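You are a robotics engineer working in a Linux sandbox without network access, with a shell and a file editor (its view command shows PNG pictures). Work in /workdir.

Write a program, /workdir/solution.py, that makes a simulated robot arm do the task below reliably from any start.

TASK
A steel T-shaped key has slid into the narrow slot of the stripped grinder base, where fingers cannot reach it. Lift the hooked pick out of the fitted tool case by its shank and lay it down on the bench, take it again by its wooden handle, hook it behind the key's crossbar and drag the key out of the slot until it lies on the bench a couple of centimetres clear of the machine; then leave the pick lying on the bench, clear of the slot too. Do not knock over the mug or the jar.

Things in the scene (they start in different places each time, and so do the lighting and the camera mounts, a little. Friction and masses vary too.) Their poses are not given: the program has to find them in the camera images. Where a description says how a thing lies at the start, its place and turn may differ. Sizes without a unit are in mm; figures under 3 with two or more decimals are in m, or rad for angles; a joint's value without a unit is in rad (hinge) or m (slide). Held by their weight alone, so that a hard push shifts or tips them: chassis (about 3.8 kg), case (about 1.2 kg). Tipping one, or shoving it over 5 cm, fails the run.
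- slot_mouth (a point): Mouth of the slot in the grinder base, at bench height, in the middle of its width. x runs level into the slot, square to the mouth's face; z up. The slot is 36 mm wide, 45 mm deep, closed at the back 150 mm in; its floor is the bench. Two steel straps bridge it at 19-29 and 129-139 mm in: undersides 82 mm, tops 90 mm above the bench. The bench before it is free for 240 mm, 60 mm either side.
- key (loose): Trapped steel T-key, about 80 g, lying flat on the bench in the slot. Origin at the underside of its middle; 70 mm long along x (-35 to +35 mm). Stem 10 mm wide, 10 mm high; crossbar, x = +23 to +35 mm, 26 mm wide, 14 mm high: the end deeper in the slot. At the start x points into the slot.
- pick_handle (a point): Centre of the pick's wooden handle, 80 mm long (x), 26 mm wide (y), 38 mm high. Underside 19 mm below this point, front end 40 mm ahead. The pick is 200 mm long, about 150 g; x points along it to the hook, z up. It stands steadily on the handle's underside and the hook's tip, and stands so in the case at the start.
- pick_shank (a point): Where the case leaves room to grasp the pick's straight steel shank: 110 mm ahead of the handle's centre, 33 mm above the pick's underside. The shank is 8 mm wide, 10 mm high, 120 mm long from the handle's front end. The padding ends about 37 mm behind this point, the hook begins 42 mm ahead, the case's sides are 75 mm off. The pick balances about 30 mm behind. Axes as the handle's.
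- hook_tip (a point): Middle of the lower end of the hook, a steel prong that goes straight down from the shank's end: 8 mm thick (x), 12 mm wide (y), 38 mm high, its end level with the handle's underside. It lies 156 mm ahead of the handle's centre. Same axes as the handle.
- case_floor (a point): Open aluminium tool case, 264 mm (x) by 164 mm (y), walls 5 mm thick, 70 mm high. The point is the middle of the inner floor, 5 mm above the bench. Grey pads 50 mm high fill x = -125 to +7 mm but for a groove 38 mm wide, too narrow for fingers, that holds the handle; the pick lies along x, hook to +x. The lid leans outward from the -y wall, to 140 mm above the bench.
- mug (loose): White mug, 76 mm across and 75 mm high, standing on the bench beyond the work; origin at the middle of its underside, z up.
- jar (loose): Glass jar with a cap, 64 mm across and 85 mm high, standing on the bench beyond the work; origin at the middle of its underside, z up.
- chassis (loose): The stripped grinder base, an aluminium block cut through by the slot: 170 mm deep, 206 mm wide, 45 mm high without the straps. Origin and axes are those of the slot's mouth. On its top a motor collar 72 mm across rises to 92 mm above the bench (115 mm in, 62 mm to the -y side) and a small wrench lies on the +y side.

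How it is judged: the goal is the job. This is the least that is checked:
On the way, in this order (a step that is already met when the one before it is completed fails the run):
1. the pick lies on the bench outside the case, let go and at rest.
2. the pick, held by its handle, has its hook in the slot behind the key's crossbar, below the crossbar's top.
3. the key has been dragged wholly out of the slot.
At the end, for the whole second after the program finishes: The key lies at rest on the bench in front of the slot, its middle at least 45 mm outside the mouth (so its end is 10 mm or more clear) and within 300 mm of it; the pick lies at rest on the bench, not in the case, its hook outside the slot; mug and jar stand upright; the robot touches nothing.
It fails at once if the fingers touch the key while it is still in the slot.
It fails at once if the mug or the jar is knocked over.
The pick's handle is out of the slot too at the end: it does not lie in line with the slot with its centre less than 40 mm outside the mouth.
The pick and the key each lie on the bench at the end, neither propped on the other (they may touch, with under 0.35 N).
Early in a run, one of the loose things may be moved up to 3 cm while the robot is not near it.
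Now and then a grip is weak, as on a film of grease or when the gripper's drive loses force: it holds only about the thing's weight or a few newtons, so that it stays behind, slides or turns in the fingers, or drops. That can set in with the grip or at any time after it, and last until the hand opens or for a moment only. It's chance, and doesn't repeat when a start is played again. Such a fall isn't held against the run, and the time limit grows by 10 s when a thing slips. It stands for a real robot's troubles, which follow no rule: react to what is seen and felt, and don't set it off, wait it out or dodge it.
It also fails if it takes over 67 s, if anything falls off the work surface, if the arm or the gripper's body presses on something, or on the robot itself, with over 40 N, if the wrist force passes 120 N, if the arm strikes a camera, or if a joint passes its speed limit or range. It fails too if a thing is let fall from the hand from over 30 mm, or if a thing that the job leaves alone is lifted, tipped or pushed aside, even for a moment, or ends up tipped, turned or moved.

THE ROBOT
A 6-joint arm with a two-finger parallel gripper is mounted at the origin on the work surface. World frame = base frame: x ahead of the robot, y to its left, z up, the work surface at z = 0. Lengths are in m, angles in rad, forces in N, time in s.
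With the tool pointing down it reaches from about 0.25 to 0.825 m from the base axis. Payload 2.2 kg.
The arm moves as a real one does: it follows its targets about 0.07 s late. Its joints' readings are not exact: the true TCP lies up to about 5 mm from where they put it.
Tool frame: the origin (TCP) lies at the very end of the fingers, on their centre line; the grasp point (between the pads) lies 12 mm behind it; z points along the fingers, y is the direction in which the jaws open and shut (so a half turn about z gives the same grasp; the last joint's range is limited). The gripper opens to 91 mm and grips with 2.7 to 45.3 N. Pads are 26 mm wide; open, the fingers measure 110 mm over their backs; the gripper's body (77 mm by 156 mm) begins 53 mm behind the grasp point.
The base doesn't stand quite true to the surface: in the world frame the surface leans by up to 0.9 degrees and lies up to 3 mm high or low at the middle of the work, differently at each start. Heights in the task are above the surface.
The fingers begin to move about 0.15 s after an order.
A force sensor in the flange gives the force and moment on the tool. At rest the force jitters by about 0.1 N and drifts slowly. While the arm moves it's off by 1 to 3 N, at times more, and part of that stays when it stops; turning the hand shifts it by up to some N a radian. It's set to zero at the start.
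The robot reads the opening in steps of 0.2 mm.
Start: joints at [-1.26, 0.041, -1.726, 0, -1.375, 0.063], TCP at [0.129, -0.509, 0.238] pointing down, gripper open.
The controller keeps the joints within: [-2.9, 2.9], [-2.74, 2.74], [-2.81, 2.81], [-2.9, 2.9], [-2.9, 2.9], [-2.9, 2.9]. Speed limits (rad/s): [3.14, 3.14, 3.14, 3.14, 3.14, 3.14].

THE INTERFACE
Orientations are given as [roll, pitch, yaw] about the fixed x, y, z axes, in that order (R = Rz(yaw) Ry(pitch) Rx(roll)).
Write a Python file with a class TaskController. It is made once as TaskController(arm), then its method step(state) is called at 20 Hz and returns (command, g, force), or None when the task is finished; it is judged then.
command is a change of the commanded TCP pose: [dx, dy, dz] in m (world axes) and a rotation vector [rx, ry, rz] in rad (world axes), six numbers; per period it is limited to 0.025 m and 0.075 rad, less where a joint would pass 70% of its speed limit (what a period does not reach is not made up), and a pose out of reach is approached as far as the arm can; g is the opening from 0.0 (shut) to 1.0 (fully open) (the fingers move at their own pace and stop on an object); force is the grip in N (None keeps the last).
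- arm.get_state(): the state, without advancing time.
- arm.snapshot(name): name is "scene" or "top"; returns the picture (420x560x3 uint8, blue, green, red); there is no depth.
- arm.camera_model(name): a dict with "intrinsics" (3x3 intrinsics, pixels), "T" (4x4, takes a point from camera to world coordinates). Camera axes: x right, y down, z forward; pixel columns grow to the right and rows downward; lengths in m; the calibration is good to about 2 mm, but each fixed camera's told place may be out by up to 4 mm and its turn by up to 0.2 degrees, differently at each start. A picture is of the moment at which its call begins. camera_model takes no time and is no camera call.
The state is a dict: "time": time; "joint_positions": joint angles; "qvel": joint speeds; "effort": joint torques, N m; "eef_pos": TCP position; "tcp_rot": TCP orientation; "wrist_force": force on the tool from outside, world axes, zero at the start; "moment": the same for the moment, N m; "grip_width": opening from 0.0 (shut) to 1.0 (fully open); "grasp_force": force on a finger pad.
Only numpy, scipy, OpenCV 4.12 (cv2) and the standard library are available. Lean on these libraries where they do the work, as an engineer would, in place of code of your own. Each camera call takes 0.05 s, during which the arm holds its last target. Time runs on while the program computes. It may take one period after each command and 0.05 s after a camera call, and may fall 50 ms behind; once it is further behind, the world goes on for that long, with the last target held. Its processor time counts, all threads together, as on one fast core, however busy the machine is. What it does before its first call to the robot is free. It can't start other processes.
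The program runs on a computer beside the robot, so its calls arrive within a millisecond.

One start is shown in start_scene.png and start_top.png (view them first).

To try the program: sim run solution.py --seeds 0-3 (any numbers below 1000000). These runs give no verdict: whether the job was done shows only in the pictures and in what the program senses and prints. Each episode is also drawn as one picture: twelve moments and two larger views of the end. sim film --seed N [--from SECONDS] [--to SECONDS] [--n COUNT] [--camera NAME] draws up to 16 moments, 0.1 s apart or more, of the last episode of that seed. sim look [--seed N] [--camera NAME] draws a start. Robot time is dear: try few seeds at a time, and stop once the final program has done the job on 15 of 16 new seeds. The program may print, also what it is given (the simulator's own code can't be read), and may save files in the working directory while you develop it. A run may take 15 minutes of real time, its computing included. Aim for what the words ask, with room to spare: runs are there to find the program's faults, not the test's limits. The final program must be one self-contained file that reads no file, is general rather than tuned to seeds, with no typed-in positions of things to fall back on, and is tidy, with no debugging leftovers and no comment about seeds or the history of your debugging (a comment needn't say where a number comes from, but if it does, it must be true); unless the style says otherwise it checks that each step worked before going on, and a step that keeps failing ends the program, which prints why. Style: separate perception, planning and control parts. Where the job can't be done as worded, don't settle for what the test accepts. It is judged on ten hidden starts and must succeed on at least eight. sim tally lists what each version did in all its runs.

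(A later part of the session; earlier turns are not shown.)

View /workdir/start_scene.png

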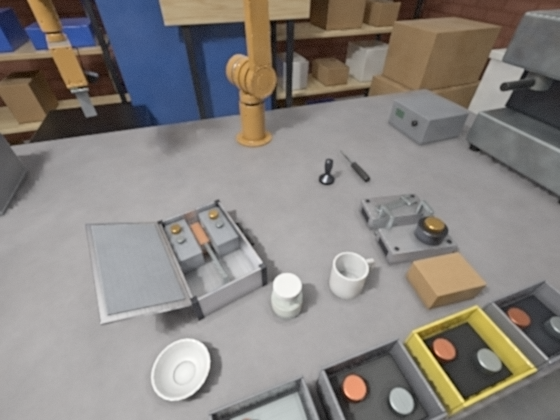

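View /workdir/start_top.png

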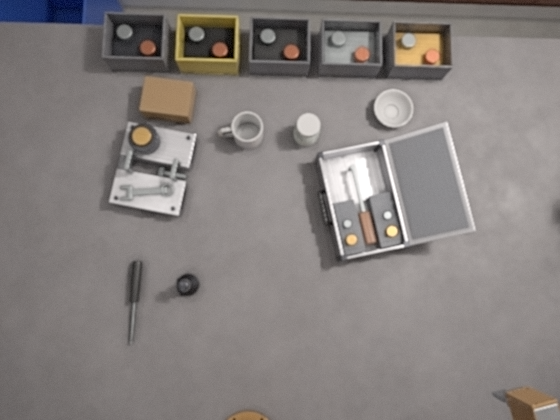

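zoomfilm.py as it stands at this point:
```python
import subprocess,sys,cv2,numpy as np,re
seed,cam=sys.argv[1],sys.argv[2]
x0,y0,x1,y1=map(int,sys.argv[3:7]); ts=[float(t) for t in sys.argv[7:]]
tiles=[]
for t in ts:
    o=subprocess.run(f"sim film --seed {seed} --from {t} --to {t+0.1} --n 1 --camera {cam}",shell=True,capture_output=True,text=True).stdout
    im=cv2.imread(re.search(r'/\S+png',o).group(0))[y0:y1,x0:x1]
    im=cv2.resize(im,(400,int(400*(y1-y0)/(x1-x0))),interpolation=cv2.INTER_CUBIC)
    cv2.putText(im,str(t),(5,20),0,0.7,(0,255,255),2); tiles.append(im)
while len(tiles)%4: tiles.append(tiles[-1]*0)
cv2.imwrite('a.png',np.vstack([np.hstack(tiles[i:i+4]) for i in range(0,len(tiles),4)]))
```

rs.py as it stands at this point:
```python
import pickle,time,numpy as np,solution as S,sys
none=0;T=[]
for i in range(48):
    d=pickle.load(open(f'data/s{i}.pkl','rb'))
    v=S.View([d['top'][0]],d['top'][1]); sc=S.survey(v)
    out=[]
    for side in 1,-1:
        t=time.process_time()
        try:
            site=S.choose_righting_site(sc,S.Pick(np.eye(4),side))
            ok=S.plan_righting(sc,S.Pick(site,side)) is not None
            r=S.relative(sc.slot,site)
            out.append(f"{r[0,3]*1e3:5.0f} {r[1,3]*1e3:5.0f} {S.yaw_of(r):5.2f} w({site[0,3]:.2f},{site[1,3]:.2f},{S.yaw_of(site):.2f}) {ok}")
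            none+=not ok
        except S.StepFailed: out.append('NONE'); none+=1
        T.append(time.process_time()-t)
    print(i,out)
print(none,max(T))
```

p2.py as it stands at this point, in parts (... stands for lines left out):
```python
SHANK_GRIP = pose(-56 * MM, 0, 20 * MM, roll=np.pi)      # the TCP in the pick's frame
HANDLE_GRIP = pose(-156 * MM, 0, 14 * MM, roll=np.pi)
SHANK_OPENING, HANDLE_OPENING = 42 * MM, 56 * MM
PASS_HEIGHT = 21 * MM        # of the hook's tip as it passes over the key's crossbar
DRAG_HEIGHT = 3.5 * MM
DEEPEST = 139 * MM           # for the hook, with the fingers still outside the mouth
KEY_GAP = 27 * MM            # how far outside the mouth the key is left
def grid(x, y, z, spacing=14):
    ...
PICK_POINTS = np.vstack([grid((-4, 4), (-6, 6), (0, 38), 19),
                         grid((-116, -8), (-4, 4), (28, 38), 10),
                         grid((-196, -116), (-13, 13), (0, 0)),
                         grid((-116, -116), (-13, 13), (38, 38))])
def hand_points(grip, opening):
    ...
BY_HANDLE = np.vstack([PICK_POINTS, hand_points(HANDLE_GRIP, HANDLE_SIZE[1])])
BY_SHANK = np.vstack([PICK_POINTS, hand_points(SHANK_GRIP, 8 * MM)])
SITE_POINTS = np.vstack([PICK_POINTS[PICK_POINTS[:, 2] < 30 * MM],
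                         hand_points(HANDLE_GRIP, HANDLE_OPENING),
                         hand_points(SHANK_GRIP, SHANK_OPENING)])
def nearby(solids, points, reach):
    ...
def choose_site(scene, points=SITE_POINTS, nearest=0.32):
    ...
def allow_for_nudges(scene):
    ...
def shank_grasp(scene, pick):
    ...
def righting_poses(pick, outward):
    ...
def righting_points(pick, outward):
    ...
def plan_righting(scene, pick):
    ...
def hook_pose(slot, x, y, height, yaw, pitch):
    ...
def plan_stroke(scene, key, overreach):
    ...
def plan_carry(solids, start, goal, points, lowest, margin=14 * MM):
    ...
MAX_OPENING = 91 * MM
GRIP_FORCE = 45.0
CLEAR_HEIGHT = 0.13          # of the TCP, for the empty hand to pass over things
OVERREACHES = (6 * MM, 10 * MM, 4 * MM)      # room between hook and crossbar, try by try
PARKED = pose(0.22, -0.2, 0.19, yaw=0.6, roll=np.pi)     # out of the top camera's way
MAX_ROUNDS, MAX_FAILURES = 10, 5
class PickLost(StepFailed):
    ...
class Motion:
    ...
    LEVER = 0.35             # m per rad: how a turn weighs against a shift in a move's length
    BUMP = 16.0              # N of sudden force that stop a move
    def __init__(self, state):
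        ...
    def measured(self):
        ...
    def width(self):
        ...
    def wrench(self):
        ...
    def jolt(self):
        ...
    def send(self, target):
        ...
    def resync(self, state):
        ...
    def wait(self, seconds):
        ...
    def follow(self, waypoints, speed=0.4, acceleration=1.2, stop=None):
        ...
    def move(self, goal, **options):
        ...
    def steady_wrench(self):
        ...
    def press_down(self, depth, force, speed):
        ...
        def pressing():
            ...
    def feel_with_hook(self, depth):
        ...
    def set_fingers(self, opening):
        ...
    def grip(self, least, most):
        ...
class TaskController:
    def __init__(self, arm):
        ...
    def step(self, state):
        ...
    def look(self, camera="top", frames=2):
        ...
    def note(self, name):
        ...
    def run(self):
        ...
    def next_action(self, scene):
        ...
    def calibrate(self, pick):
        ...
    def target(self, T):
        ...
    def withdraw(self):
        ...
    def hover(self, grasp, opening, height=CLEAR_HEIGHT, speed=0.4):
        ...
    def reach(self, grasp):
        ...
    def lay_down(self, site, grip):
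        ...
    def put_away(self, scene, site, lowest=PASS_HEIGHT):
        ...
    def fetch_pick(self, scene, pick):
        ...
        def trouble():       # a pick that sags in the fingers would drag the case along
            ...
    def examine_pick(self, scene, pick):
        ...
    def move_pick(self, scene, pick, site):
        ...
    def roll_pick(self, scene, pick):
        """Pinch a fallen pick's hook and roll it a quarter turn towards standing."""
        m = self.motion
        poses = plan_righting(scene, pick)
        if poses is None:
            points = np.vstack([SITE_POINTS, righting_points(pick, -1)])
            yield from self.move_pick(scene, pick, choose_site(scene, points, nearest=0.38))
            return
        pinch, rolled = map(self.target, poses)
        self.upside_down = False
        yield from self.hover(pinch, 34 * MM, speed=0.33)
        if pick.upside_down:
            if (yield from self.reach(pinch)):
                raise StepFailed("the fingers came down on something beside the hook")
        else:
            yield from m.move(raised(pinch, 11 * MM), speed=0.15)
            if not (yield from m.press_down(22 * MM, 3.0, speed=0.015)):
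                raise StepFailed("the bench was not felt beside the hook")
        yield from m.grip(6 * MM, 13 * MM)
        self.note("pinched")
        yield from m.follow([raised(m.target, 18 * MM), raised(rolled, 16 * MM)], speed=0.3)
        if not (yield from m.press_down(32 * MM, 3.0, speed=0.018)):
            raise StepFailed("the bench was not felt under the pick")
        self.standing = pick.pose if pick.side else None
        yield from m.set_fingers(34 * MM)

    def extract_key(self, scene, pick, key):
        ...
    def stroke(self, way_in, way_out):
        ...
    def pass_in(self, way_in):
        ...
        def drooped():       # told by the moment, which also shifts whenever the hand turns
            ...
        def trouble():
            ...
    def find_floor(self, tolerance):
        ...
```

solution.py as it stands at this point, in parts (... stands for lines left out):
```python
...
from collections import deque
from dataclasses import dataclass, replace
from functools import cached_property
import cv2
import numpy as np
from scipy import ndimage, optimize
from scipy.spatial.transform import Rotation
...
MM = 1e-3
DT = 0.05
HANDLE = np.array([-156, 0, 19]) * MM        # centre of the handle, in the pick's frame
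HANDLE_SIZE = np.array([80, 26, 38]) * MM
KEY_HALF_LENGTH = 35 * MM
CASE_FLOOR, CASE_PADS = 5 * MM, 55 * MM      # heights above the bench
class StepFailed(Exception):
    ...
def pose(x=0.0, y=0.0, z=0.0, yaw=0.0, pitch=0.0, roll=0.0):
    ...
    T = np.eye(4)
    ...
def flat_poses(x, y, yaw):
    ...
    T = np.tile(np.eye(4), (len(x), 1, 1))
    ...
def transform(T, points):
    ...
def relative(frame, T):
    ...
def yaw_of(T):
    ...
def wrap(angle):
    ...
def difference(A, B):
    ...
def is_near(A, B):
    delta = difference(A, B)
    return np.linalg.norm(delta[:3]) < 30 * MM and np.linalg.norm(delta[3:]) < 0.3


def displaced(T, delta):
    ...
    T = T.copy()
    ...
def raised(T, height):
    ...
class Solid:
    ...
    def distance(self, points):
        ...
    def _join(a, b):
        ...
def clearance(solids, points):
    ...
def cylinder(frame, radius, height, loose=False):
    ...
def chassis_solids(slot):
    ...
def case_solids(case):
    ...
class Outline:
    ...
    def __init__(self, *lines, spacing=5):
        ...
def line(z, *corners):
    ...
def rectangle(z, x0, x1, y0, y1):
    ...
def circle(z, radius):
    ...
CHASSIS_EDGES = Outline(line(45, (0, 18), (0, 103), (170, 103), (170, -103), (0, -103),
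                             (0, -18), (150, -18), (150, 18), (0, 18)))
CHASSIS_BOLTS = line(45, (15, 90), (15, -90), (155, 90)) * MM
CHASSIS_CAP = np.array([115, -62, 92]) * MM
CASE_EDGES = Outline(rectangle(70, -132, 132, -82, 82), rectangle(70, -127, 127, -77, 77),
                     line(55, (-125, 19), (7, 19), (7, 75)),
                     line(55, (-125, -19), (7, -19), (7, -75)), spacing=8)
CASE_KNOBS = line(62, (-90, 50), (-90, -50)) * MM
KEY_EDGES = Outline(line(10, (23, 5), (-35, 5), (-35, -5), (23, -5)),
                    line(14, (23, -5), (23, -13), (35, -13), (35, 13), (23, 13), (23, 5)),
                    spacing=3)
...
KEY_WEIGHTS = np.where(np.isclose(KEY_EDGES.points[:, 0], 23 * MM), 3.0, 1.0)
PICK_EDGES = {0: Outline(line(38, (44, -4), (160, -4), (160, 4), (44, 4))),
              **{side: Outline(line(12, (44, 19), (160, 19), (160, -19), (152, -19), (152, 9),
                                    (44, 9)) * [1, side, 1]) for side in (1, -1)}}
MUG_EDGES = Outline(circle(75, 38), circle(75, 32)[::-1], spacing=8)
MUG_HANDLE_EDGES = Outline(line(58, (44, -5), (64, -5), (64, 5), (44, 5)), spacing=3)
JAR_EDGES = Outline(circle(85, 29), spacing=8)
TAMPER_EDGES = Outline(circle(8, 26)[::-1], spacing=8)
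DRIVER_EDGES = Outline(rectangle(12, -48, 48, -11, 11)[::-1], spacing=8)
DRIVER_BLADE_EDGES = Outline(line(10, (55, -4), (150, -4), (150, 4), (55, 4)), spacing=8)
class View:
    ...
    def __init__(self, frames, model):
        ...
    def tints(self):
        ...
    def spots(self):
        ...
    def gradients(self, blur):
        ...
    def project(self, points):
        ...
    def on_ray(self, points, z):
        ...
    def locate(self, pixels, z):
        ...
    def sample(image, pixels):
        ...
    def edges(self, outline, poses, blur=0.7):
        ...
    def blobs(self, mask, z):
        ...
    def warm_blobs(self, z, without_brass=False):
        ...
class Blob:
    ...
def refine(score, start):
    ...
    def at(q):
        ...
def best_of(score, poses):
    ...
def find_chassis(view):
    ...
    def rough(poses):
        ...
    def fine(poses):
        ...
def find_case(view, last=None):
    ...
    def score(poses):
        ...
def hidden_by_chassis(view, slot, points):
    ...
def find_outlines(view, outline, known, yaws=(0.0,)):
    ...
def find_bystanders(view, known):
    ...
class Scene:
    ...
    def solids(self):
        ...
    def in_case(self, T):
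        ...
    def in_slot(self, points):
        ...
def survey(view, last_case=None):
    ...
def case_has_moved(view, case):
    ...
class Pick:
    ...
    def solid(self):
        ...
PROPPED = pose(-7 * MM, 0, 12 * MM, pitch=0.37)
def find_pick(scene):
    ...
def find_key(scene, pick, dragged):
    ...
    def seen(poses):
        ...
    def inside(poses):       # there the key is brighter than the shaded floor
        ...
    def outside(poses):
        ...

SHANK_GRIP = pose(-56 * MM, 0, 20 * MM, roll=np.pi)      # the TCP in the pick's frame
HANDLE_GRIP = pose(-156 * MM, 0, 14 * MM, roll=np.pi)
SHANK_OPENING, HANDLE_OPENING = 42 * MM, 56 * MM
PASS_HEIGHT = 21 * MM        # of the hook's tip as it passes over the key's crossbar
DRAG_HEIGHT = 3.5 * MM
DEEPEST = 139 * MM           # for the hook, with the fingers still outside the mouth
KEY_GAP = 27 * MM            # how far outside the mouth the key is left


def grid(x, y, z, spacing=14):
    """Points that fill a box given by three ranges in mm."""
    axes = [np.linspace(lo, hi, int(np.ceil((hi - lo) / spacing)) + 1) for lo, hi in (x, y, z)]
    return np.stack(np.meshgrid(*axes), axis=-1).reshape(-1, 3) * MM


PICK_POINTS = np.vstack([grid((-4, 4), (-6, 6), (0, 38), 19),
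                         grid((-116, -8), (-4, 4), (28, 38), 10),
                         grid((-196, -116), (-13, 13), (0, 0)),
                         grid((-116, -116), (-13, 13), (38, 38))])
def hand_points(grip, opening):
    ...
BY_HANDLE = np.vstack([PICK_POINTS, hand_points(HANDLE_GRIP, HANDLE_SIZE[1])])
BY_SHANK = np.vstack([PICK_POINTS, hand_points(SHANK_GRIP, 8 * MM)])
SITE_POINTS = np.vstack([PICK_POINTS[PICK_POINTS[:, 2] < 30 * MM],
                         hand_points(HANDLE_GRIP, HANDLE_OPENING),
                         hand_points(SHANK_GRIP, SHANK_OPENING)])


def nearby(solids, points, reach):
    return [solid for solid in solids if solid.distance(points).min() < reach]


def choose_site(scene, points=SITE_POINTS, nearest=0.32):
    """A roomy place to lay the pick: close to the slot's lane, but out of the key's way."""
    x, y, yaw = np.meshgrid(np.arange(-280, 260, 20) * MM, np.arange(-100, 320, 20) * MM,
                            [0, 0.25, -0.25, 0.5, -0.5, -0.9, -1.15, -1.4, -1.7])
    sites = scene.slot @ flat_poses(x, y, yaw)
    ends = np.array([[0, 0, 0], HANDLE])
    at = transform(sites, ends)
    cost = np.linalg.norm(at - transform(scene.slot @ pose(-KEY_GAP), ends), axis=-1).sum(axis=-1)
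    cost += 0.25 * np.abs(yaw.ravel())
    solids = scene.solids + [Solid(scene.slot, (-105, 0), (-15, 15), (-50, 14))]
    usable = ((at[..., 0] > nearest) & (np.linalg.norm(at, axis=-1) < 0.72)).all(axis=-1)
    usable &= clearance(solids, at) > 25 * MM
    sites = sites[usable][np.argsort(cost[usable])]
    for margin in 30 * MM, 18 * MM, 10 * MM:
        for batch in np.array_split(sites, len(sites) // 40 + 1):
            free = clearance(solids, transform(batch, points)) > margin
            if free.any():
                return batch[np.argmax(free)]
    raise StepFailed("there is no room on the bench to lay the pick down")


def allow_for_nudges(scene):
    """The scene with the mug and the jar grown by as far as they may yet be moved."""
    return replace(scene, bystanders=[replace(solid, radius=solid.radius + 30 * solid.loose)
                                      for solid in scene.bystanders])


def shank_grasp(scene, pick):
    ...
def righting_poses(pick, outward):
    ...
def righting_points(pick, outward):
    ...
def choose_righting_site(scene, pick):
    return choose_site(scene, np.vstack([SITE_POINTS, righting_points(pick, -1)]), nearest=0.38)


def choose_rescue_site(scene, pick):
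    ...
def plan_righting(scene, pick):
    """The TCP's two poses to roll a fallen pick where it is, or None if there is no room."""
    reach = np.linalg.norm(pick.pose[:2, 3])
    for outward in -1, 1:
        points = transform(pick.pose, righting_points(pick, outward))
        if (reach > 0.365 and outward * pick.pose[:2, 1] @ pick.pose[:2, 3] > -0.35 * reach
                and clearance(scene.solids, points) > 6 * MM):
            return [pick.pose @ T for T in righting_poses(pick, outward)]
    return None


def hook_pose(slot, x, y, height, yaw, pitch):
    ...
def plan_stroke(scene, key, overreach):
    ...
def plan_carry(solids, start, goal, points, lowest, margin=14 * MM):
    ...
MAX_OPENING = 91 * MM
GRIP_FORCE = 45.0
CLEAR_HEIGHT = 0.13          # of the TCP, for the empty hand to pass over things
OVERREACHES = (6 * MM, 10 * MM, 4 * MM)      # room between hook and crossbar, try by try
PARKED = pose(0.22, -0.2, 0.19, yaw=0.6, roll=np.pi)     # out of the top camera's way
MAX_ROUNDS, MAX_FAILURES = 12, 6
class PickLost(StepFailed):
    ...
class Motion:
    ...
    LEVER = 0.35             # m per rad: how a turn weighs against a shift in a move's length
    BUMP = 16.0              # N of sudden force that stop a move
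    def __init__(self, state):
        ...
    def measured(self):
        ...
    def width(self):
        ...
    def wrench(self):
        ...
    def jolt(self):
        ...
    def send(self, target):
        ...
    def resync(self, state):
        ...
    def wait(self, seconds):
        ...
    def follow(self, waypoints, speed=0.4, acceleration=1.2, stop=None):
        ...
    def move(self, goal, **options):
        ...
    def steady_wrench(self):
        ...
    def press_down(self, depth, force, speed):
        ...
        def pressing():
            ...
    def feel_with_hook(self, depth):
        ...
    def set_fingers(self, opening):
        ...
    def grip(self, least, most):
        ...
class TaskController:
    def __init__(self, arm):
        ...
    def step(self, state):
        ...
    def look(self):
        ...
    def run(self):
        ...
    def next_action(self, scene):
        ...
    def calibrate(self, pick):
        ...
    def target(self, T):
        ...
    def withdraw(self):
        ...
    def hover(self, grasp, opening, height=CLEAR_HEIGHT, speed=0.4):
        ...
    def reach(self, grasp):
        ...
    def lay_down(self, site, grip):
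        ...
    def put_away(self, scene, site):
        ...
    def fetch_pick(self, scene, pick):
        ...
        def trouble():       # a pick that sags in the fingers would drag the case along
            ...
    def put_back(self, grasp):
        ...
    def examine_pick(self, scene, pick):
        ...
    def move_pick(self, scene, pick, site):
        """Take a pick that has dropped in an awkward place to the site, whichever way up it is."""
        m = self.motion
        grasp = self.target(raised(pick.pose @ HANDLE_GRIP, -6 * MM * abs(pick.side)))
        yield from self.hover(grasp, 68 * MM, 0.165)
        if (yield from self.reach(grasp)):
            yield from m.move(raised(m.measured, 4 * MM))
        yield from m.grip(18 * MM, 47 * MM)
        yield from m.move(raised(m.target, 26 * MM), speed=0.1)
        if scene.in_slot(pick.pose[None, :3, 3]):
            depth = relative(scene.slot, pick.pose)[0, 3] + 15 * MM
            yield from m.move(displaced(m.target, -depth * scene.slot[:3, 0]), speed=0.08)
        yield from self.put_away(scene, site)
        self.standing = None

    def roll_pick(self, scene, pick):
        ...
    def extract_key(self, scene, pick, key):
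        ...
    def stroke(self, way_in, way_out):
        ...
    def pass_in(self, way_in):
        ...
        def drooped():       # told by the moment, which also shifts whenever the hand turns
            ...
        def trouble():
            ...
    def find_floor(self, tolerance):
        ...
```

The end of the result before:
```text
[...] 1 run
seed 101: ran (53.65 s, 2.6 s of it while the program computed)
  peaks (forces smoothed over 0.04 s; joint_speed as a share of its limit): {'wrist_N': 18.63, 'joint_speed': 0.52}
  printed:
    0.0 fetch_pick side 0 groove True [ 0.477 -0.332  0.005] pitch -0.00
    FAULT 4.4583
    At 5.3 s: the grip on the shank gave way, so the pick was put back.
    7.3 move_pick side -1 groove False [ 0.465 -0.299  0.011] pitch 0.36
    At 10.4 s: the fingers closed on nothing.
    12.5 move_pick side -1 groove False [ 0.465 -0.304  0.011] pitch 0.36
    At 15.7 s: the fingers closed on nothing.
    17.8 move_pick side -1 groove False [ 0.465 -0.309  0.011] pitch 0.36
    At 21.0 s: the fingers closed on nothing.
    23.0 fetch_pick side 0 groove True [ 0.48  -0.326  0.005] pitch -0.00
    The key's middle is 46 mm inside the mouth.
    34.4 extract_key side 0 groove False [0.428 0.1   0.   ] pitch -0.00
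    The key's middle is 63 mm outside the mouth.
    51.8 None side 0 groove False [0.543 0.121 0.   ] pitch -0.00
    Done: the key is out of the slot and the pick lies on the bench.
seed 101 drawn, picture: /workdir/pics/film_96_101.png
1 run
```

```bash
cd /workdir && python3 zoomfilm.py 101 scene 110 130 290 290 4.5 5.2 5.6 7.2 9.2 9.7 10.3 12.4 15.0 15.6 17.6 22.8; cp a.png b.png; python3 zoomfilm.py 101 top 350 200 520 370 0.1 7.3 12.5 23
```

View /workdir/b.png

View /workdir/a.png

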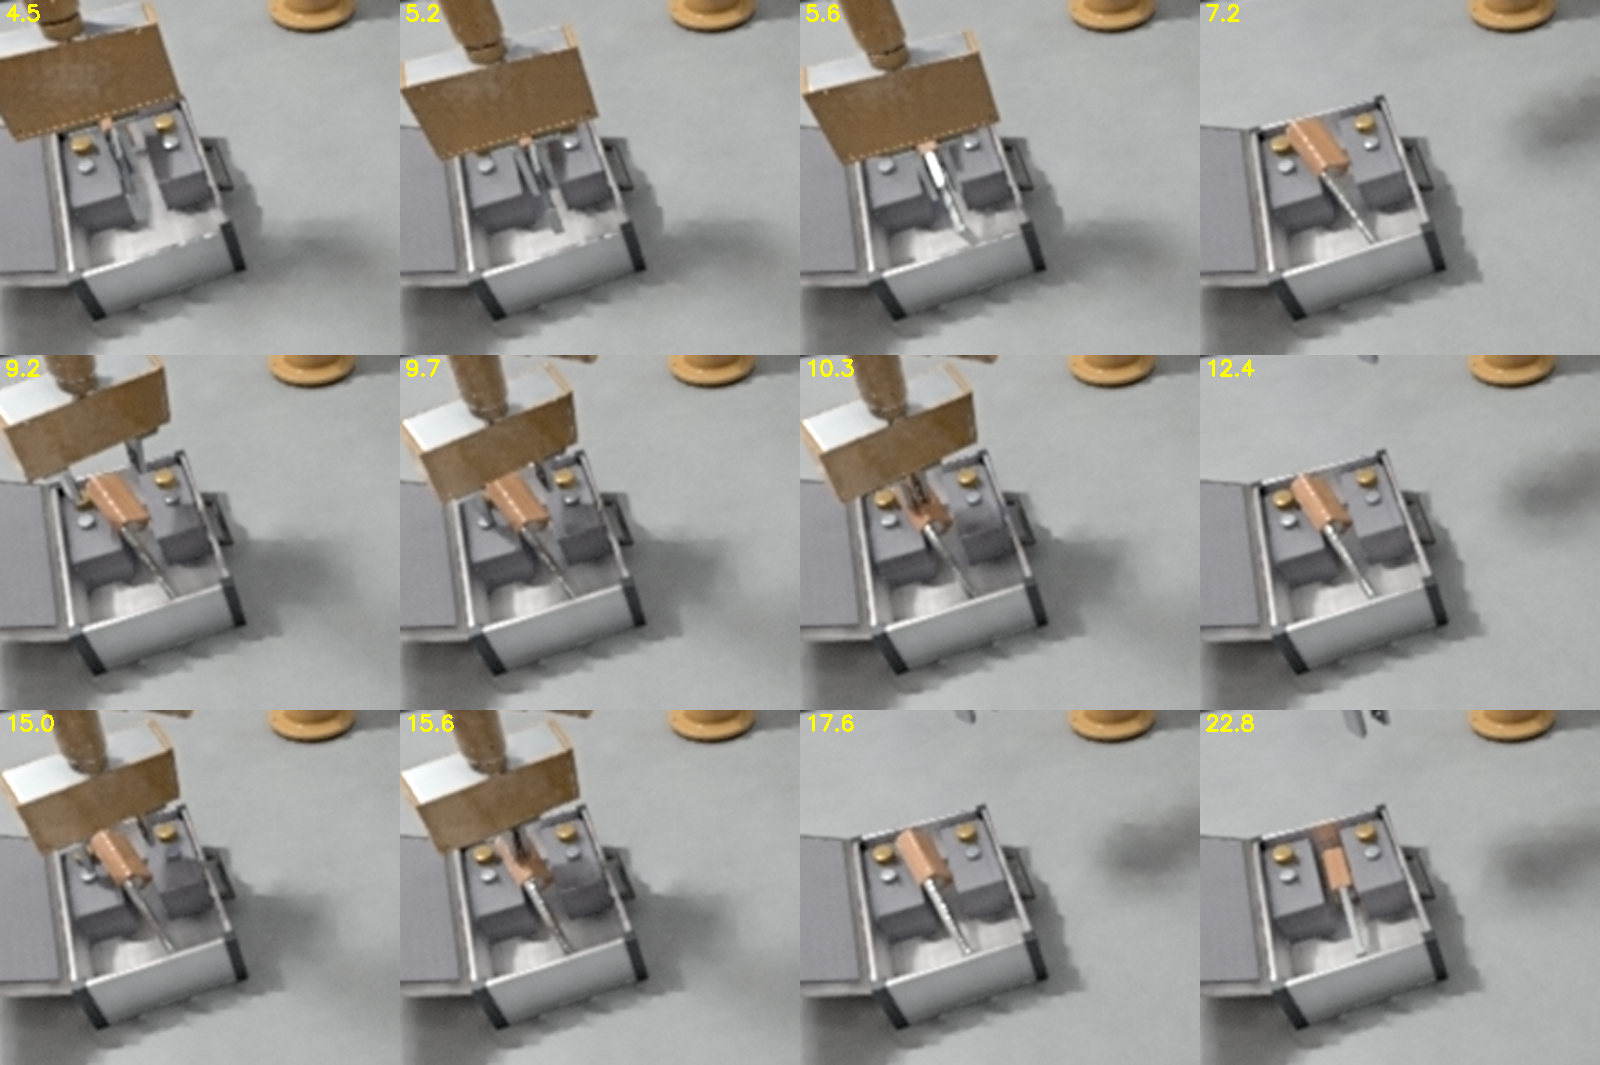

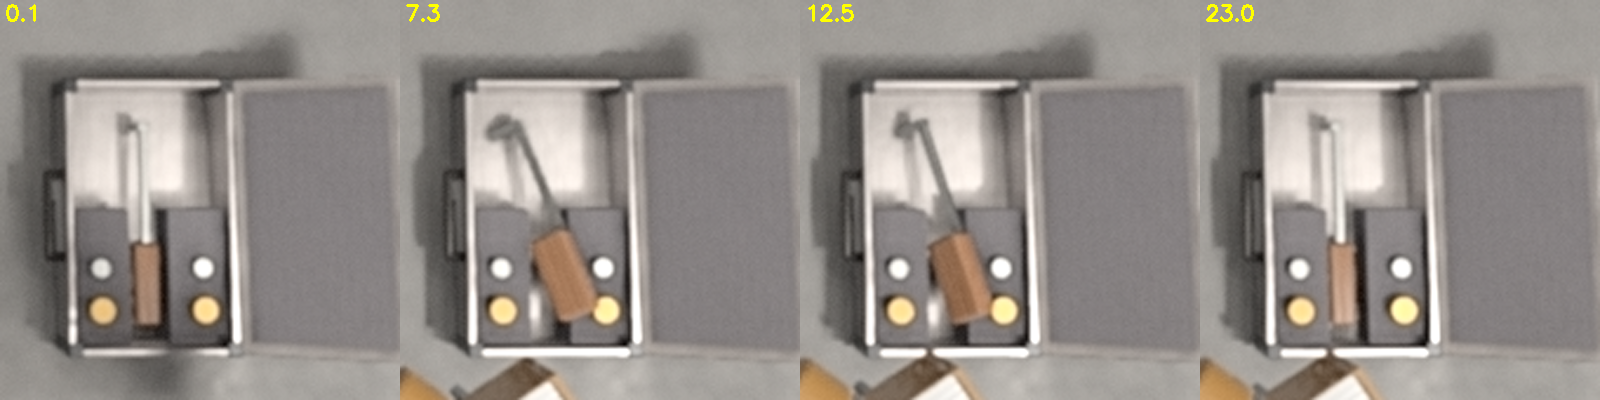

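```bash
cd /workdir && cat probe.py; python3 - <<'E'
s=open('solution.py').read()
def rep(a,b):
    global s
    assert s.count(a)==1,a
    s=s.replace(a,b)
rep('''        yield from self.hover(grasp, 68 * MM, 0.165)
''','''        grasp[2, 3] = min(grasp[2, 3], CASE_PADS + 6 * MM)
        yield from self.hover(grasp, 68 * MM, 0.165)
''')
rep('''    usable = ((at[..., 0] > nearest) & (np.linalg.norm(at, axis=-1) < 0.72)).all(axis=-1)
    usable &= clearance(solids, at) > 25 * MM
''','''    reach = np.linalg.norm(at, axis=-1)
    usable = ((at[..., 0] > 0.32) & (reach < 0.72)).all(axis=-1) & (reach[:, 0] > nearest)
    usable &= clearance(solids, at) > 25 * MM
''')
rep("def choose_site(scene, points=SITE_POINTS, nearest=0.32):","def choose_site(scene, points=SITE_POINTS, nearest=0.0):")
open('solution.py','w').write(s)
E
python3 rs.py | egrep 'NONE|False|^[0-9]+ [0-9]\.'
```

```text
import numpy as np, pickle, os
class TaskController:
    def __init__(s, arm):
        s.arm=arm
    def step(s, st):
        d={n:(s.arm.snapshot(n), s.arm.camera_model(n)) for n in('top','scene')}
        d['top2']=s.arm.snapshot('top')
        d['st']=st
        import hashlib
        h=hashlib.md5(np.asarray(d['top'][1]['T']).tobytes()).hexdigest()[:6]
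        pickle.dump(d,open(f'/workdir/data/start_{h}.pkl','wb'))
        print(h, d['top'][1], d['scene'][1], st)
        return None
26 ['NONE', 'NONE']
44 ['NONE', '  -80   -80  0.00 w(0.56,-0.02,1.76) True']
3 0.2835387909999998
```

```bash
cd /workdir && sim run probe.py --seeds 107 >/dev/null; cp $(ls -t data/start_*.pkl | head -1) data/s107.pkl; cat > t2.py <<'E'
import pickle,numpy as np,solution as S
MM=1e-3
for i in 107,26,44:
    d=pickle.load(open(f'data/s{i}.pkl','rb'))
    sc=S.survey(S.View([d['top'][0]],d['top'][1]))
    print(i,[ (np.round(b.frame[:2,3],2),b.radius) for b in sc.bystanders])
    x,y,yaw=np.meshgrid(np.arange(.3,.7,.02),np.arange(-.2,.45,.02),np.arange(-0.6,2.7,.2))
    sites=S.flat_poses(x,y,yaw); at=S.transform(sites,np.array([[0,0,0],S.HANDLE]))
    r=np.linalg.norm(at,axis=-1)
    ok=(at[...,0]>.30).all(-1)&(r<.72).all(-1)&(r[:,0]>.375)&(S.clearance(sc.solids,at)>.02)
    sites=sites[ok]; c0=S.clearance(sc.solids,S.transform(sites,S.SITE_POINTS)); sites=sites[c0>.01]
    for side in 1,-1:
        for o in -1,1:
            c=S.clearance(sc.solids,S.transform(sites,S.righting_points(S.Pick(np.eye(4),side),o)))
            c[o*(sites[:,:2,1]*sites[:,:2,3]).sum(-1)<-.35*np.linalg.norm(sites[:,:2,3],axis=-1)]=-1
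            k=c.argmax(); print(side,o,(c>.01).sum(),round(c[k],3),np.round(sites[k,:2,3],2),round(S.yaw_of(sites[k]),2), np.round(S.relative(sc.slot,sites[k])[:2,3],2), round(S.yaw_of(sc.slot),2))
        try: S.choose_righting_site(sc,S.Pick(np.eye(4),side)); print('found')
        except S.StepFailed: print('none')
E
python3 t2.py
```

```text
107 [(array([ 0.7 , -0.16]), 38), (array([ 0.7 , -0.16]), 7), (array([ 0.71, -0.06]), 32), (array([0.3 , 0.14]), 27), (array([0.3 , 0.14]), 16), (array([0.29, 0.32]), 12), (array([0.29, 0.32]), 5), (array([0.78, 0.17]), 12), (array([0.78, 0.17]), 5)]
1 -1 249 0.127 [0.52 0.44] 2.4 [ 0.38 -0.06] 1.63
1 1 313 0.125 [0.54 0.44] 0.2 [ 0.38 -0.08] 1.63
none
-1 -1 271 0.118 [0.52 0.44] 2.0 [ 0.38 -0.06] 1.63
-1 1 319 0.136 [0.52 0.44] 0.4 [ 0.38 -0.06] 1.63
none
26 [(array([0.71, 0.04]), 38), (array([0.71, 0.04]), 7), (array([ 0.76, -0.08]), 32), (array([0.29, 0.26]), 27), (array([0.29, 0.26]), 16), (array([0.36, 0.35]), 12), (array([0.36, 0.35]), 5)]
1 -1 286 0.118 [0.58 0.42] 1.4 [ 0.37 -0.16] 1.61
1 1 219 0.106 [0.58 0.42] -0.6 [ 0.37 -0.16] 1.61
none
-1 -1 285 0.109 [0.58 0.42] 1.4 [ 0.37 -0.16] 1.61
-1 1 219 0.117 [0.58 0.42] -0.6 [ 0.37 -0.16] 1.61
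none
44 [(array([ 0.74, -0.11]), 38), (array([ 0.74, -0.11]), 7), (array([0.75, 0.07]), 32), (array([0.28, 0.21]), 27), (array([0.28, 0.21]), 16), (array([0.41, 0.29]), 27), (array([0.41, 0.29]), 16), (array([0.75, 0.21]), 12), (array([0.75, 0.21]), 5), (array([0.76, 0.18]), 12), (array([0.76, 0.18]), 5)]
1 -1 219 0.105 [0.54 0.44] 2.2 [ 0.37 -0.15] 1.76
1 1 231 0.109 [0.56 0.44] -0.6 [ 0.37 -0.17] 1.76
none
-1 -1 244 0.096 [0.54 0.44] 2.2 [ 0.37 -0.15] 1.76
-1 1 217 0.114 [0.56 0.44] -0.6 [ 0.37 -0.17] 1.76
found
```

```bash
cd /workdir && python3 - <<'E'
s=open('solution.py').read()
def rep(a,b):
    global s
    assert s.count(a)==1,a
    s=s.replace(a,b)
rep("np.arange(-280, 260, 20) * MM","np.arange(-280, 400, 20) * MM")
rep('''    usable = ((at[..., 0] > 0.32) & (reach < 0.72)).all(axis=-1) & (reach[:, 0] > nearest)
    usable &= clearance(solids, at) > 25 * MM
''','''    usable = ((at[..., 0] > 0.32) & (at[..., 1] < 0.46) & (reach < 0.72)).all(axis=-1)
    usable &= (reach[:, 0] > nearest) & (clearance(solids, at) > 25 * MM)
''')
open('solution.py','w').write(s)
E
sed -i 's/for i in range(48)/for i in [*range(48),107]/' rs.py; python3 rs.py | tail -52 | awk '{print}' | cut -c1-120
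```

```text
0 [' -160   -60 -0.25 w(0.47,-0.08,1.01) True', ' -120   -80  0.25 w(0.50,-0.04,1.51) True']
1 [' -200   140 -1.15 w(0.49,0.07,0.59) True', ' -220   140 -1.40 w(0.50,0.05,0.34) True']
2 [' -180    20 -0.25 w(0.46,-0.05,1.05) True', ' -180   -20 -0.25 w(0.49,-0.06,1.05) True']
3 ['  380   140  0.50 w(0.54,0.43,1.83) True', '  380   140  0.50 w(0.54,0.43,1.83) True']
4 [' -220    40  0.00 w(0.47,0.03,1.28) True', ' -220    20  0.00 w(0.49,0.03,1.28) True']
5 ['  -80   160 -0.25 w(0.46,0.11,1.14) True', '  -80   140 -0.50 w(0.47,0.11,0.89) True']
6 [' -120    80 -0.90 w(0.48,0.10,0.55) True', ' -140    60 -0.90 w(0.49,0.08,0.55) True']
7 [' -200   -20 -0.25 w(0.45,0.09,1.12) True', ' -180   -20  0.25 w(0.46,0.11,1.62) True']
8 [' -100    80 -1.15 w(0.46,-0.02,0.50) True', ' -120    80 -1.15 w(0.47,-0.04,0.50) True']
9 [' -140   120 -0.00 w(0.50,-0.01,1.65) True', ' -140   100 -0.00 w(0.52,-0.01,1.65) True']
10 ['  -40   260 -0.00 w(0.42,0.03,1.33) True', '  -60   240 -0.00 w(0.43,0.01,1.33) True']
11 [' -140  -100  0.00 w(0.46,0.06,1.27) True', ' -120  -100 -0.25 w(0.46,0.08,1.02) True']
12 [' -200    60 -0.25 w(0.52,0.05,1.09) True', ' -200    40 -0.25 w(0.54,0.05,1.09) True']
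13 [' -160   -60  0.00 w(0.54,-0.00,1.39) True', ' -120   -60 -0.25 w(0.55,0.04,1.14) True']
14 [' -200    20  0.00 w(0.48,0.03,1.70) True', ' -200     0  0.00 w(0.50,0.03,1.70) True']
15 [' -100   140  0.00 w(0.43,0.10,1.28) True', ' -100   120 -0.25 w(0.45,0.09,1.03) True']
16 [' -180   120 -0.50 w(0.41,0.03,0.93) True', ' -120   100 -0.00 w(0.44,0.09,1.43) True']
17 [' -160    40 -1.15 w(0.47,-0.07,0.29) True', ' -180    20 -1.40 w(0.49,-0.10,0.04) True']
18 [' -180     0 -0.00 w(0.55,0.03,1.30) True', ' -180   -20 -0.00 w(0.57,0.02,1.30) True']
19 [' -180   100 -0.50 w(0.44,-0.05,0.78) True', ' -120   140  0.00 w(0.41,0.01,1.28) True']
20 [' -120   120  0.00 w(0.42,-0.01,1.52) True', ' -120   100  0.00 w(0.44,-0.01,1.52) True']
21 [' -100   140 -0.25 w(0.44,0.04,1.04) True', ' -120   200  0.00 w(0.38,0.04,1.29) True']
22 ['  380    20  0.50 w(0.58,0.40,2.09) True', ' -100   160 -0.90 w(0.45,-0.08,0.69) True']
23 [' -160   -20 -0.25 w(0.48,0.11,1.06) True', ' -200   -60 -0.90 w(0.51,0.06,0.41) True']
24 [' -180     0 -0.90 w(0.48,-0.02,0.62) True', ' -120   100  0.00 w(0.39,0.05,1.52) True']
25 ['  380   160  0.00 w(0.51,0.39,1.44) True', '  380   160  0.00 w(0.51,0.39,1.44) True']
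26 ['  380  -100  0.25 w(0.51,0.43,1.86) True', '  380  -100  0.25 w(0.51,0.43,1.86) True']
27 ['  300   200 -0.00 w(0.45,0.35,1.42) True', '  280   200 -0.00 w(0.45,0.34,1.42) True']
28 [' -200   100 -0.50 w(0.47,0.07,0.77) True', ' -220   100 -0.50 w(0.46,0.05,0.77) True']
29 ['  380   180  0.00 w(0.52,0.44,1.39) True', '  380   160  0.00 w(0.54,0.44,1.39) True']
30 [' -160    60 -0.50 w(0.40,-0.04,1.06) True', ' -160   -40 -0.90 w(0.50,-0.04,0.66) True']
31 [' -160   160 -0.00 w(0.46,0.04,1.50) True', ' -160   140 -0.00 w(0.48,0.04,1.50) True']
32 [' -120   -80  0.25 w(0.49,0.11,1.67) True', ' -120   -80  0.00 w(0.49,0.11,1.42) True']
33 [' -140   100 -0.90 w(0.47,-0.04,0.48) True', ' -120   120  0.00 w(0.45,-0.02,1.38) True']
34 [' -140    80 -0.90 w(0.44,-0.04,0.69) True', ' -100   100  0.00 w(0.42,0.00,1.59) True']
35 ['  380   140  0.50 w(0.42,0.45,2.24) True', '  380   140  0.50 w(0.42,0.45,2.24) True']
36 [' -140   -60 -0.00 w(0.52,0.10,1.46) True', ' -120   -80 -0.00 w(0.55,0.12,1.46) True']
37 [' -140    -0 -1.40 w(0.55,-0.05,0.21) True', ' -120    80 -1.15 w(0.47,-0.04,0.46) True']
38 [' -120   120  0.00 w(0.43,-0.04,1.58) True', ' -120   100  0.00 w(0.45,-0.04,1.58) True']
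39 [' -180    80 -0.50 w(0.52,0.04,0.91) True', ' -140   100  0.25 w(0.51,0.08,1.66) True']
40 ['  300   200  0.00 w(0.49,0.45,1.28) True', ' -120    80 -1.15 w(0.48,0.01,0.13) True']
41 ['  380    20  0.50 w(0.43,0.45,2.19) True', '  380    20  0.50 w(0.43,0.45,2.19) True']
42 ['  320   200 -0.00 w(0.41,0.44,1.60) True', '  320   200 -0.00 w(0.41,0.44,1.60) True']
43 [' -120   180  0.00 w(0.43,0.04,1.69) True', ' -140   100  0.25 w(0.52,0.03,1.94) True']
44 ['  380  -100  0.25 w(0.49,0.44,2.01) True', '  380  -100  0.25 w(0.49,0.44,2.01) True']
45 [' -120   120  0.00 w(0.48,0.02,1.67) True', ' -120   100  0.00 w(0.50,0.02,1.67) True']
46 [' -120   140  0.00 w(0.49,0.05,1.57) True', ' -120   120  0.00 w(0.51,0.05,1.57) True']
47 [' -160    60 -0.90 w(0.49,0.05,0.40) True', ' -120   100  0.00 w(0.46,0.09,1.30) True']
107 ['  380  -100  0.25 w(0.56,0.44,1.88) True', '  380  -100  0.25 w(0.56,0.44,1.88) True']
0 0.28344989100000006
```

```bash
cd /workdir && python3 - <<'E'
s=open('solution.py').read()
a=s.index("def choose_site("); b=s.index("def allow_for_nudges")
s=s[:a]+'''def choose_site(scene, points=SITE_POINTS, nearest=0.0):
    """A roomy place to lay the pick: close to the slot's lane, but out of the key's way.

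    Its hook is at least nearest from the base. Places past the chassis are the last resort.
    """
    solids = scene.solids + [Solid(scene.slot, (-105, 0), (-15, 15), (-50, 14))]
    ends = np.array([[0, 0, 0], HANDLE])
    in_lane = transform(scene.slot @ pose(-KEY_GAP), ends)
    for span, margins in ((-280, 100), (30, 18, 10)), ((100, 400), (18,)):
        x, y, yaw = np.meshgrid(np.arange(*span, 20) * MM, np.arange(-100, 320, 20) * MM,
                                [0, 0.25, -0.25, 0.5, -0.5, -0.9, -1.4])
        sites = scene.slot @ flat_poses(x, y, yaw)
        at = transform(sites, ends)
        cost = np.linalg.norm(at - in_lane, axis=-1).sum(axis=-1) + 0.25 * np.abs(yaw.ravel())
        reach = np.linalg.norm(at, axis=-1)
        usable = ((at[..., 0] > 0.32) & (at[..., 1] < 0.46) & (reach < 0.72)).all(axis=-1)
        usable &= (reach[:, 0] > nearest) & (clearance(solids, at) > 25 * MM)
        sites = sites[usable][np.argsort(cost[usable])]
        for margin in margins:
            for first in range(0, len(sites), 40):
                batch = sites[first:first + 40]
                free = clearance(solids, transform(batch, points)) > margin * MM
                if free.any():
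                    return batch[np.argmax(free)]
    raise StepFailed("there is no room on the bench to lay the pick down")


'''+s[b:]
open('solution.py','w').write(s)
E
python3 rs.py | egrep "NONE|False|  [23][0-9]0 +-?[0-9]+ +-?[0-9]\.[0-9]+ w\(0...,0.[34]|^[0-9]+ [0-9]\."
python3 - <<'E'
import pickle,numpy as np,solution as S,v9
n=0
for i in range(48):
    d=pickle.load(open(f'/workdir/data/s{i}.pkl','rb'))
    sc=S.survey(S.View([d['top'][0]],d['top'][1]))
    for s in sc,S.allow_for_nudges(sc): n+=not np.allclose(S.choose_site(s),v9.choose_site(s))
print('changed',n)
E
mk(){ (cat solution.py; echo "KIND,ARG='$1',$2"; cat inj.py) > devf.py; }
mk prop 0; sim run devf.py --seeds 107; mk prop -0.012;  sim run devf.py --seeds 101
```

```text
26 ['  380   -80  0.25 w(0.49,0.43,1.86) True', '  380   -80  0.25 w(0.49,0.43,1.86) True']
27 ['  280   180 -0.00 w(0.47,0.33,1.42) True', '  -60   180 -0.50 w(0.42,-0.00,0.92) True']
44 ['  380   -80  0.25 w(0.47,0.43,2.01) True', '  -80   -80  0.00 w(0.56,-0.02,1.76) True']
107 ['  380   -80  0.25 w(0.54,0.44,1.88) True', '  380   -80  0.25 w(0.54,0.44,1.88) True']
0 0.22495892399999962
changed 0
seed 107: stopped at 67.00 s: out of time (67.0 s, 2.33 s of it while the program computed)
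  peaks (forces smoothed over 0.04 s; joint_speed as a share of its limit): {'wrist_N': 11.39, 'joint_speed': 0.72}
  printed:
    0.0 fetch_pick side 0 groove True [ 0.482 -0.244  0.005] pitch -0.00
    FAULT 4.7667
    At 5.5 s: the grip on the shank gave way, so the pick was put back.
    7.4 move_pick side -1 groove False [ 0.475 -0.253  0.011] pitch 0.36
    The key's middle is 51 mm inside the mouth.
    22.5 roll_pick side 1 groove False [0.542 0.441 0.   ] pitch -0.00
    The key's middle is 51 mm inside the mouth.
    37.4 examine_pick side 0 groove False [0.509 0.424 0.   ] pitch -0.00
    The key's middle is 51 mm inside the mouth.
    47.7 extract_key side 0 groove False [0.323 0.064 0.   ] pitch -0.00
seed 107 drawn, picture: /workdir/pics/film_98_107.png
1 run
seed 101: ran (49.93 s, 2.17 s of it while the program computed)
  peaks (forces smoothed over 0.04 s; joint_speed as a share of its limit): {'wrist_N': 10.52, 'joint_speed': 0.55}
  printed:
    0.0 fetch_pick side 0 groove True [ 0.477 -0.332  0.005] pitch -0.00
    FAULT 4.475
    At 5.3 s: the grip on the shank gave way, so the pick was put back.
    7.3 move_pick side -1 groove False [ 0.465 -0.299  0.011] pitch 0.36
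    The key's middle is 46 mm inside the mouth.
    17.9 roll_pick side -1 groove False [0.495 0.04  0.   ] pitch -0.00
    The key's middle is 46 mm inside the mouth.
    30.3 extract_key side 0 groove False [0.508 0.041 0.   ] pitch -0.00
    The key's middle is 62 mm outside the mouth.
    48.0 None side 0 groove False [0.544 0.122 0.   ] pitch -0.00
    Done: the key is out of the slot and the pick lies on the bench.
seed 101 drawn, picture: /workdir/pics/film_99_101.png
1 run
```

View /workdir/pics/film_98_107.png

```bash
cd /workdir && python3 zoomfilm.py 107 scene 330 80 530 280 22.4 27 29 30 30.6 31.2 31.8 32.3 32.8 33.3 34 37
```

View /workdir/a.png

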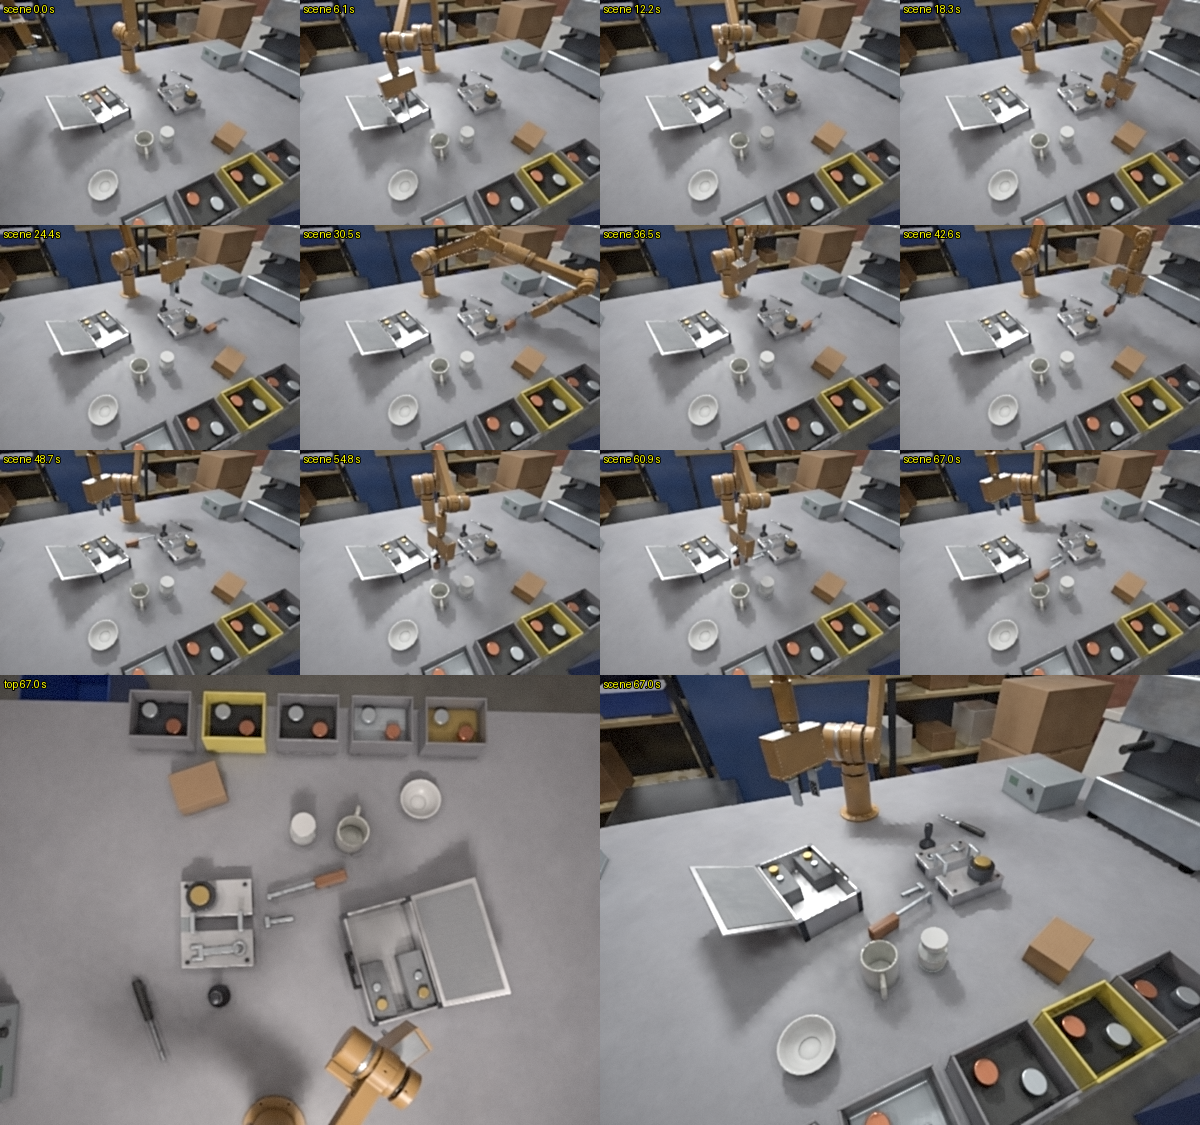

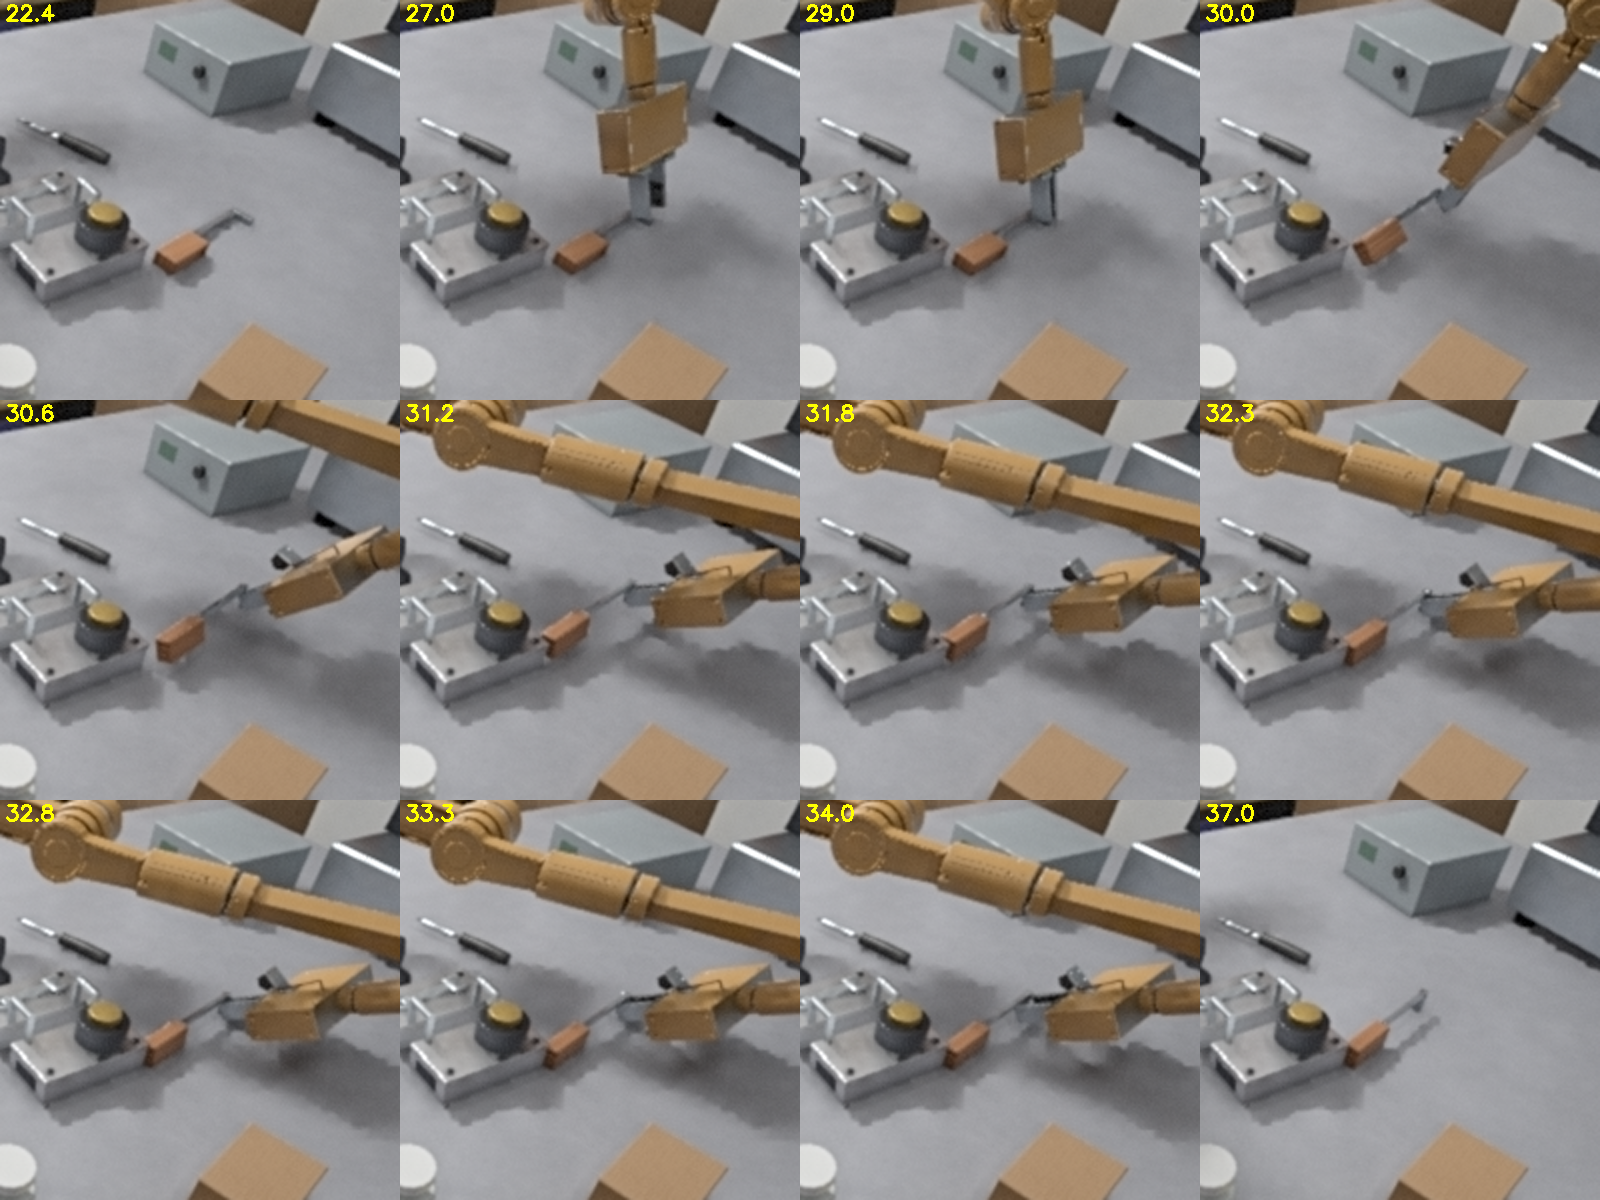

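```bash
cd /workdir && python3 - <<'E'
s=open('solution.py').read()
def rep(a,b):
    global s
    assert s.count(a)==1,a
    s=s.replace(a,b)
rep("points=SITE_POINTS, nearest=0.0):","points=SITE_POINTS, hook_reach=(0, np.inf)):")
rep("Its hook is at least nearest from the base. Places past the chassis are the last resort.","Places past the chassis are the last resort.")
rep('''        usable &= (reach[:, 0] > nearest) & (clearance(solids, at) > 25 * MM)
''','''        usable &= (hook_reach[0] < reach[:, 0]) & (reach[:, 0] < hook_reach[1])
        usable &= clearance(solids, at) > 25 * MM
''')
rep('''    return choose_site(scene, np.vstack([SITE_POINTS, righting_points(pick, -1)]), nearest=0.38)
''','''    points = np.vstack([SITE_POINTS, righting_points(pick, -1)])
    return choose_site(scene, points, np.add(RIGHTING_REACH, [15 * MM, -15 * MM]))
''')
rep('''        if (reach > 0.365 and outward * pick.pose[:2, 1] @ pick.pose[:2, 3] > -0.35 * reach
''','''        if (RIGHTING_REACH[0] < reach < RIGHTING_REACH[1]
                and outward * pick.pose[:2, 1] @ pick.pose[:2, 3] > -0.35 * reach
''')
rep('''KEY_GAP = 27 * MM            # how far outside the mouth the key is left
''','''KEY_GAP = 27 * MM            # how far outside the mouth the key is left
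RIGHTING_REACH = 0.365, 0.665    # from the base: where the arm can lean the hand far over
''')
rep("np.linalg.norm(delta[:3]) < 30 * MM and","np.linalg.norm(delta[:3]) < 40 * MM and")
open('solution.py','w').write(s)
E
python3 rs.py | egrep "NONE|False|  [23][0-9]0 +-?[0-9]+ +-?[0-9]\.[0-9]+ w\(0...,0.[34]|^[0-9]+ [0-9]\."
cat >> inj.py <<'E'

_done=[]
def righting_poses(pick, outward):
    if KIND=='flip' and not _done and _armed:
        side=-pick.side
        lean=np.radians(58 if side==outward else 26)
        pinch=pose(0,-side*4*MM,13*MM*np.sin(lean),pitch=.05)
        rolled=pose(z=26*MM)@pose(roll=side*np.radians(85))
        hand=pose(roll=-side*lean)@pose(yaw=outward*np.pi/2,roll=np.pi)
        return pinch@hand, rolled@hand
    return _rp(pick,outward)
_armed=[]
_B2=TaskController
class TaskController(_B2):
    def roll_pick(s,scene,pick):
        _armed.append(1)
        ok=plan_righting(scene,pick) is not None
        yield from super().roll_pick(scene,pick)
        if KIND=='flip' and ok and not _done: _done.append(1); s.standing=None; print('FLIPPED')
E
mk(){ (cat solution.py; echo "KIND,ARG='$1',$2"; cat inj.py) > devf.py; }
mk flip 1.2; sim run devf.py --seeds 4
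```

```text
26 ['  340  -100  0.50 w(0.52,0.39,2.11) True', '  340  -100  0.50 w(0.52,0.39,2.11) True']
27 ['  280   180 -0.00 w(0.47,0.33,1.42) True', '  -60   180 -0.50 w(0.42,-0.00,0.92) True']
44 ['  380   -80  0.25 w(0.47,0.43,2.01) True', '  -80   -80  0.00 w(0.56,-0.02,1.76) True']
107 ['  380    40  0.50 w(0.42,0.43,2.13) True', '  380    40  0.50 w(0.42,0.43,2.13) True']
0 0.19052308699999987
seed 4: stopped at 8.33 s: the arm or the gripper's body pressed on something with over 40 N (gripper body/arm wrist3 on table_c0) (8.33 s, 0.33 s of it while the program computed)
  peaks (forces smoothed over 0.04 s; joint_speed as a share of its limit): {'wrist_N': 38.98, 'joint_speed': 0.47}
  printed:
    0.0 fetch_pick side 0 groove True [ 0.53  -0.338  0.005] pitch -0.00
seed 4 drawn, picture: /workdir/pics/film_100_4.png
1 run
```

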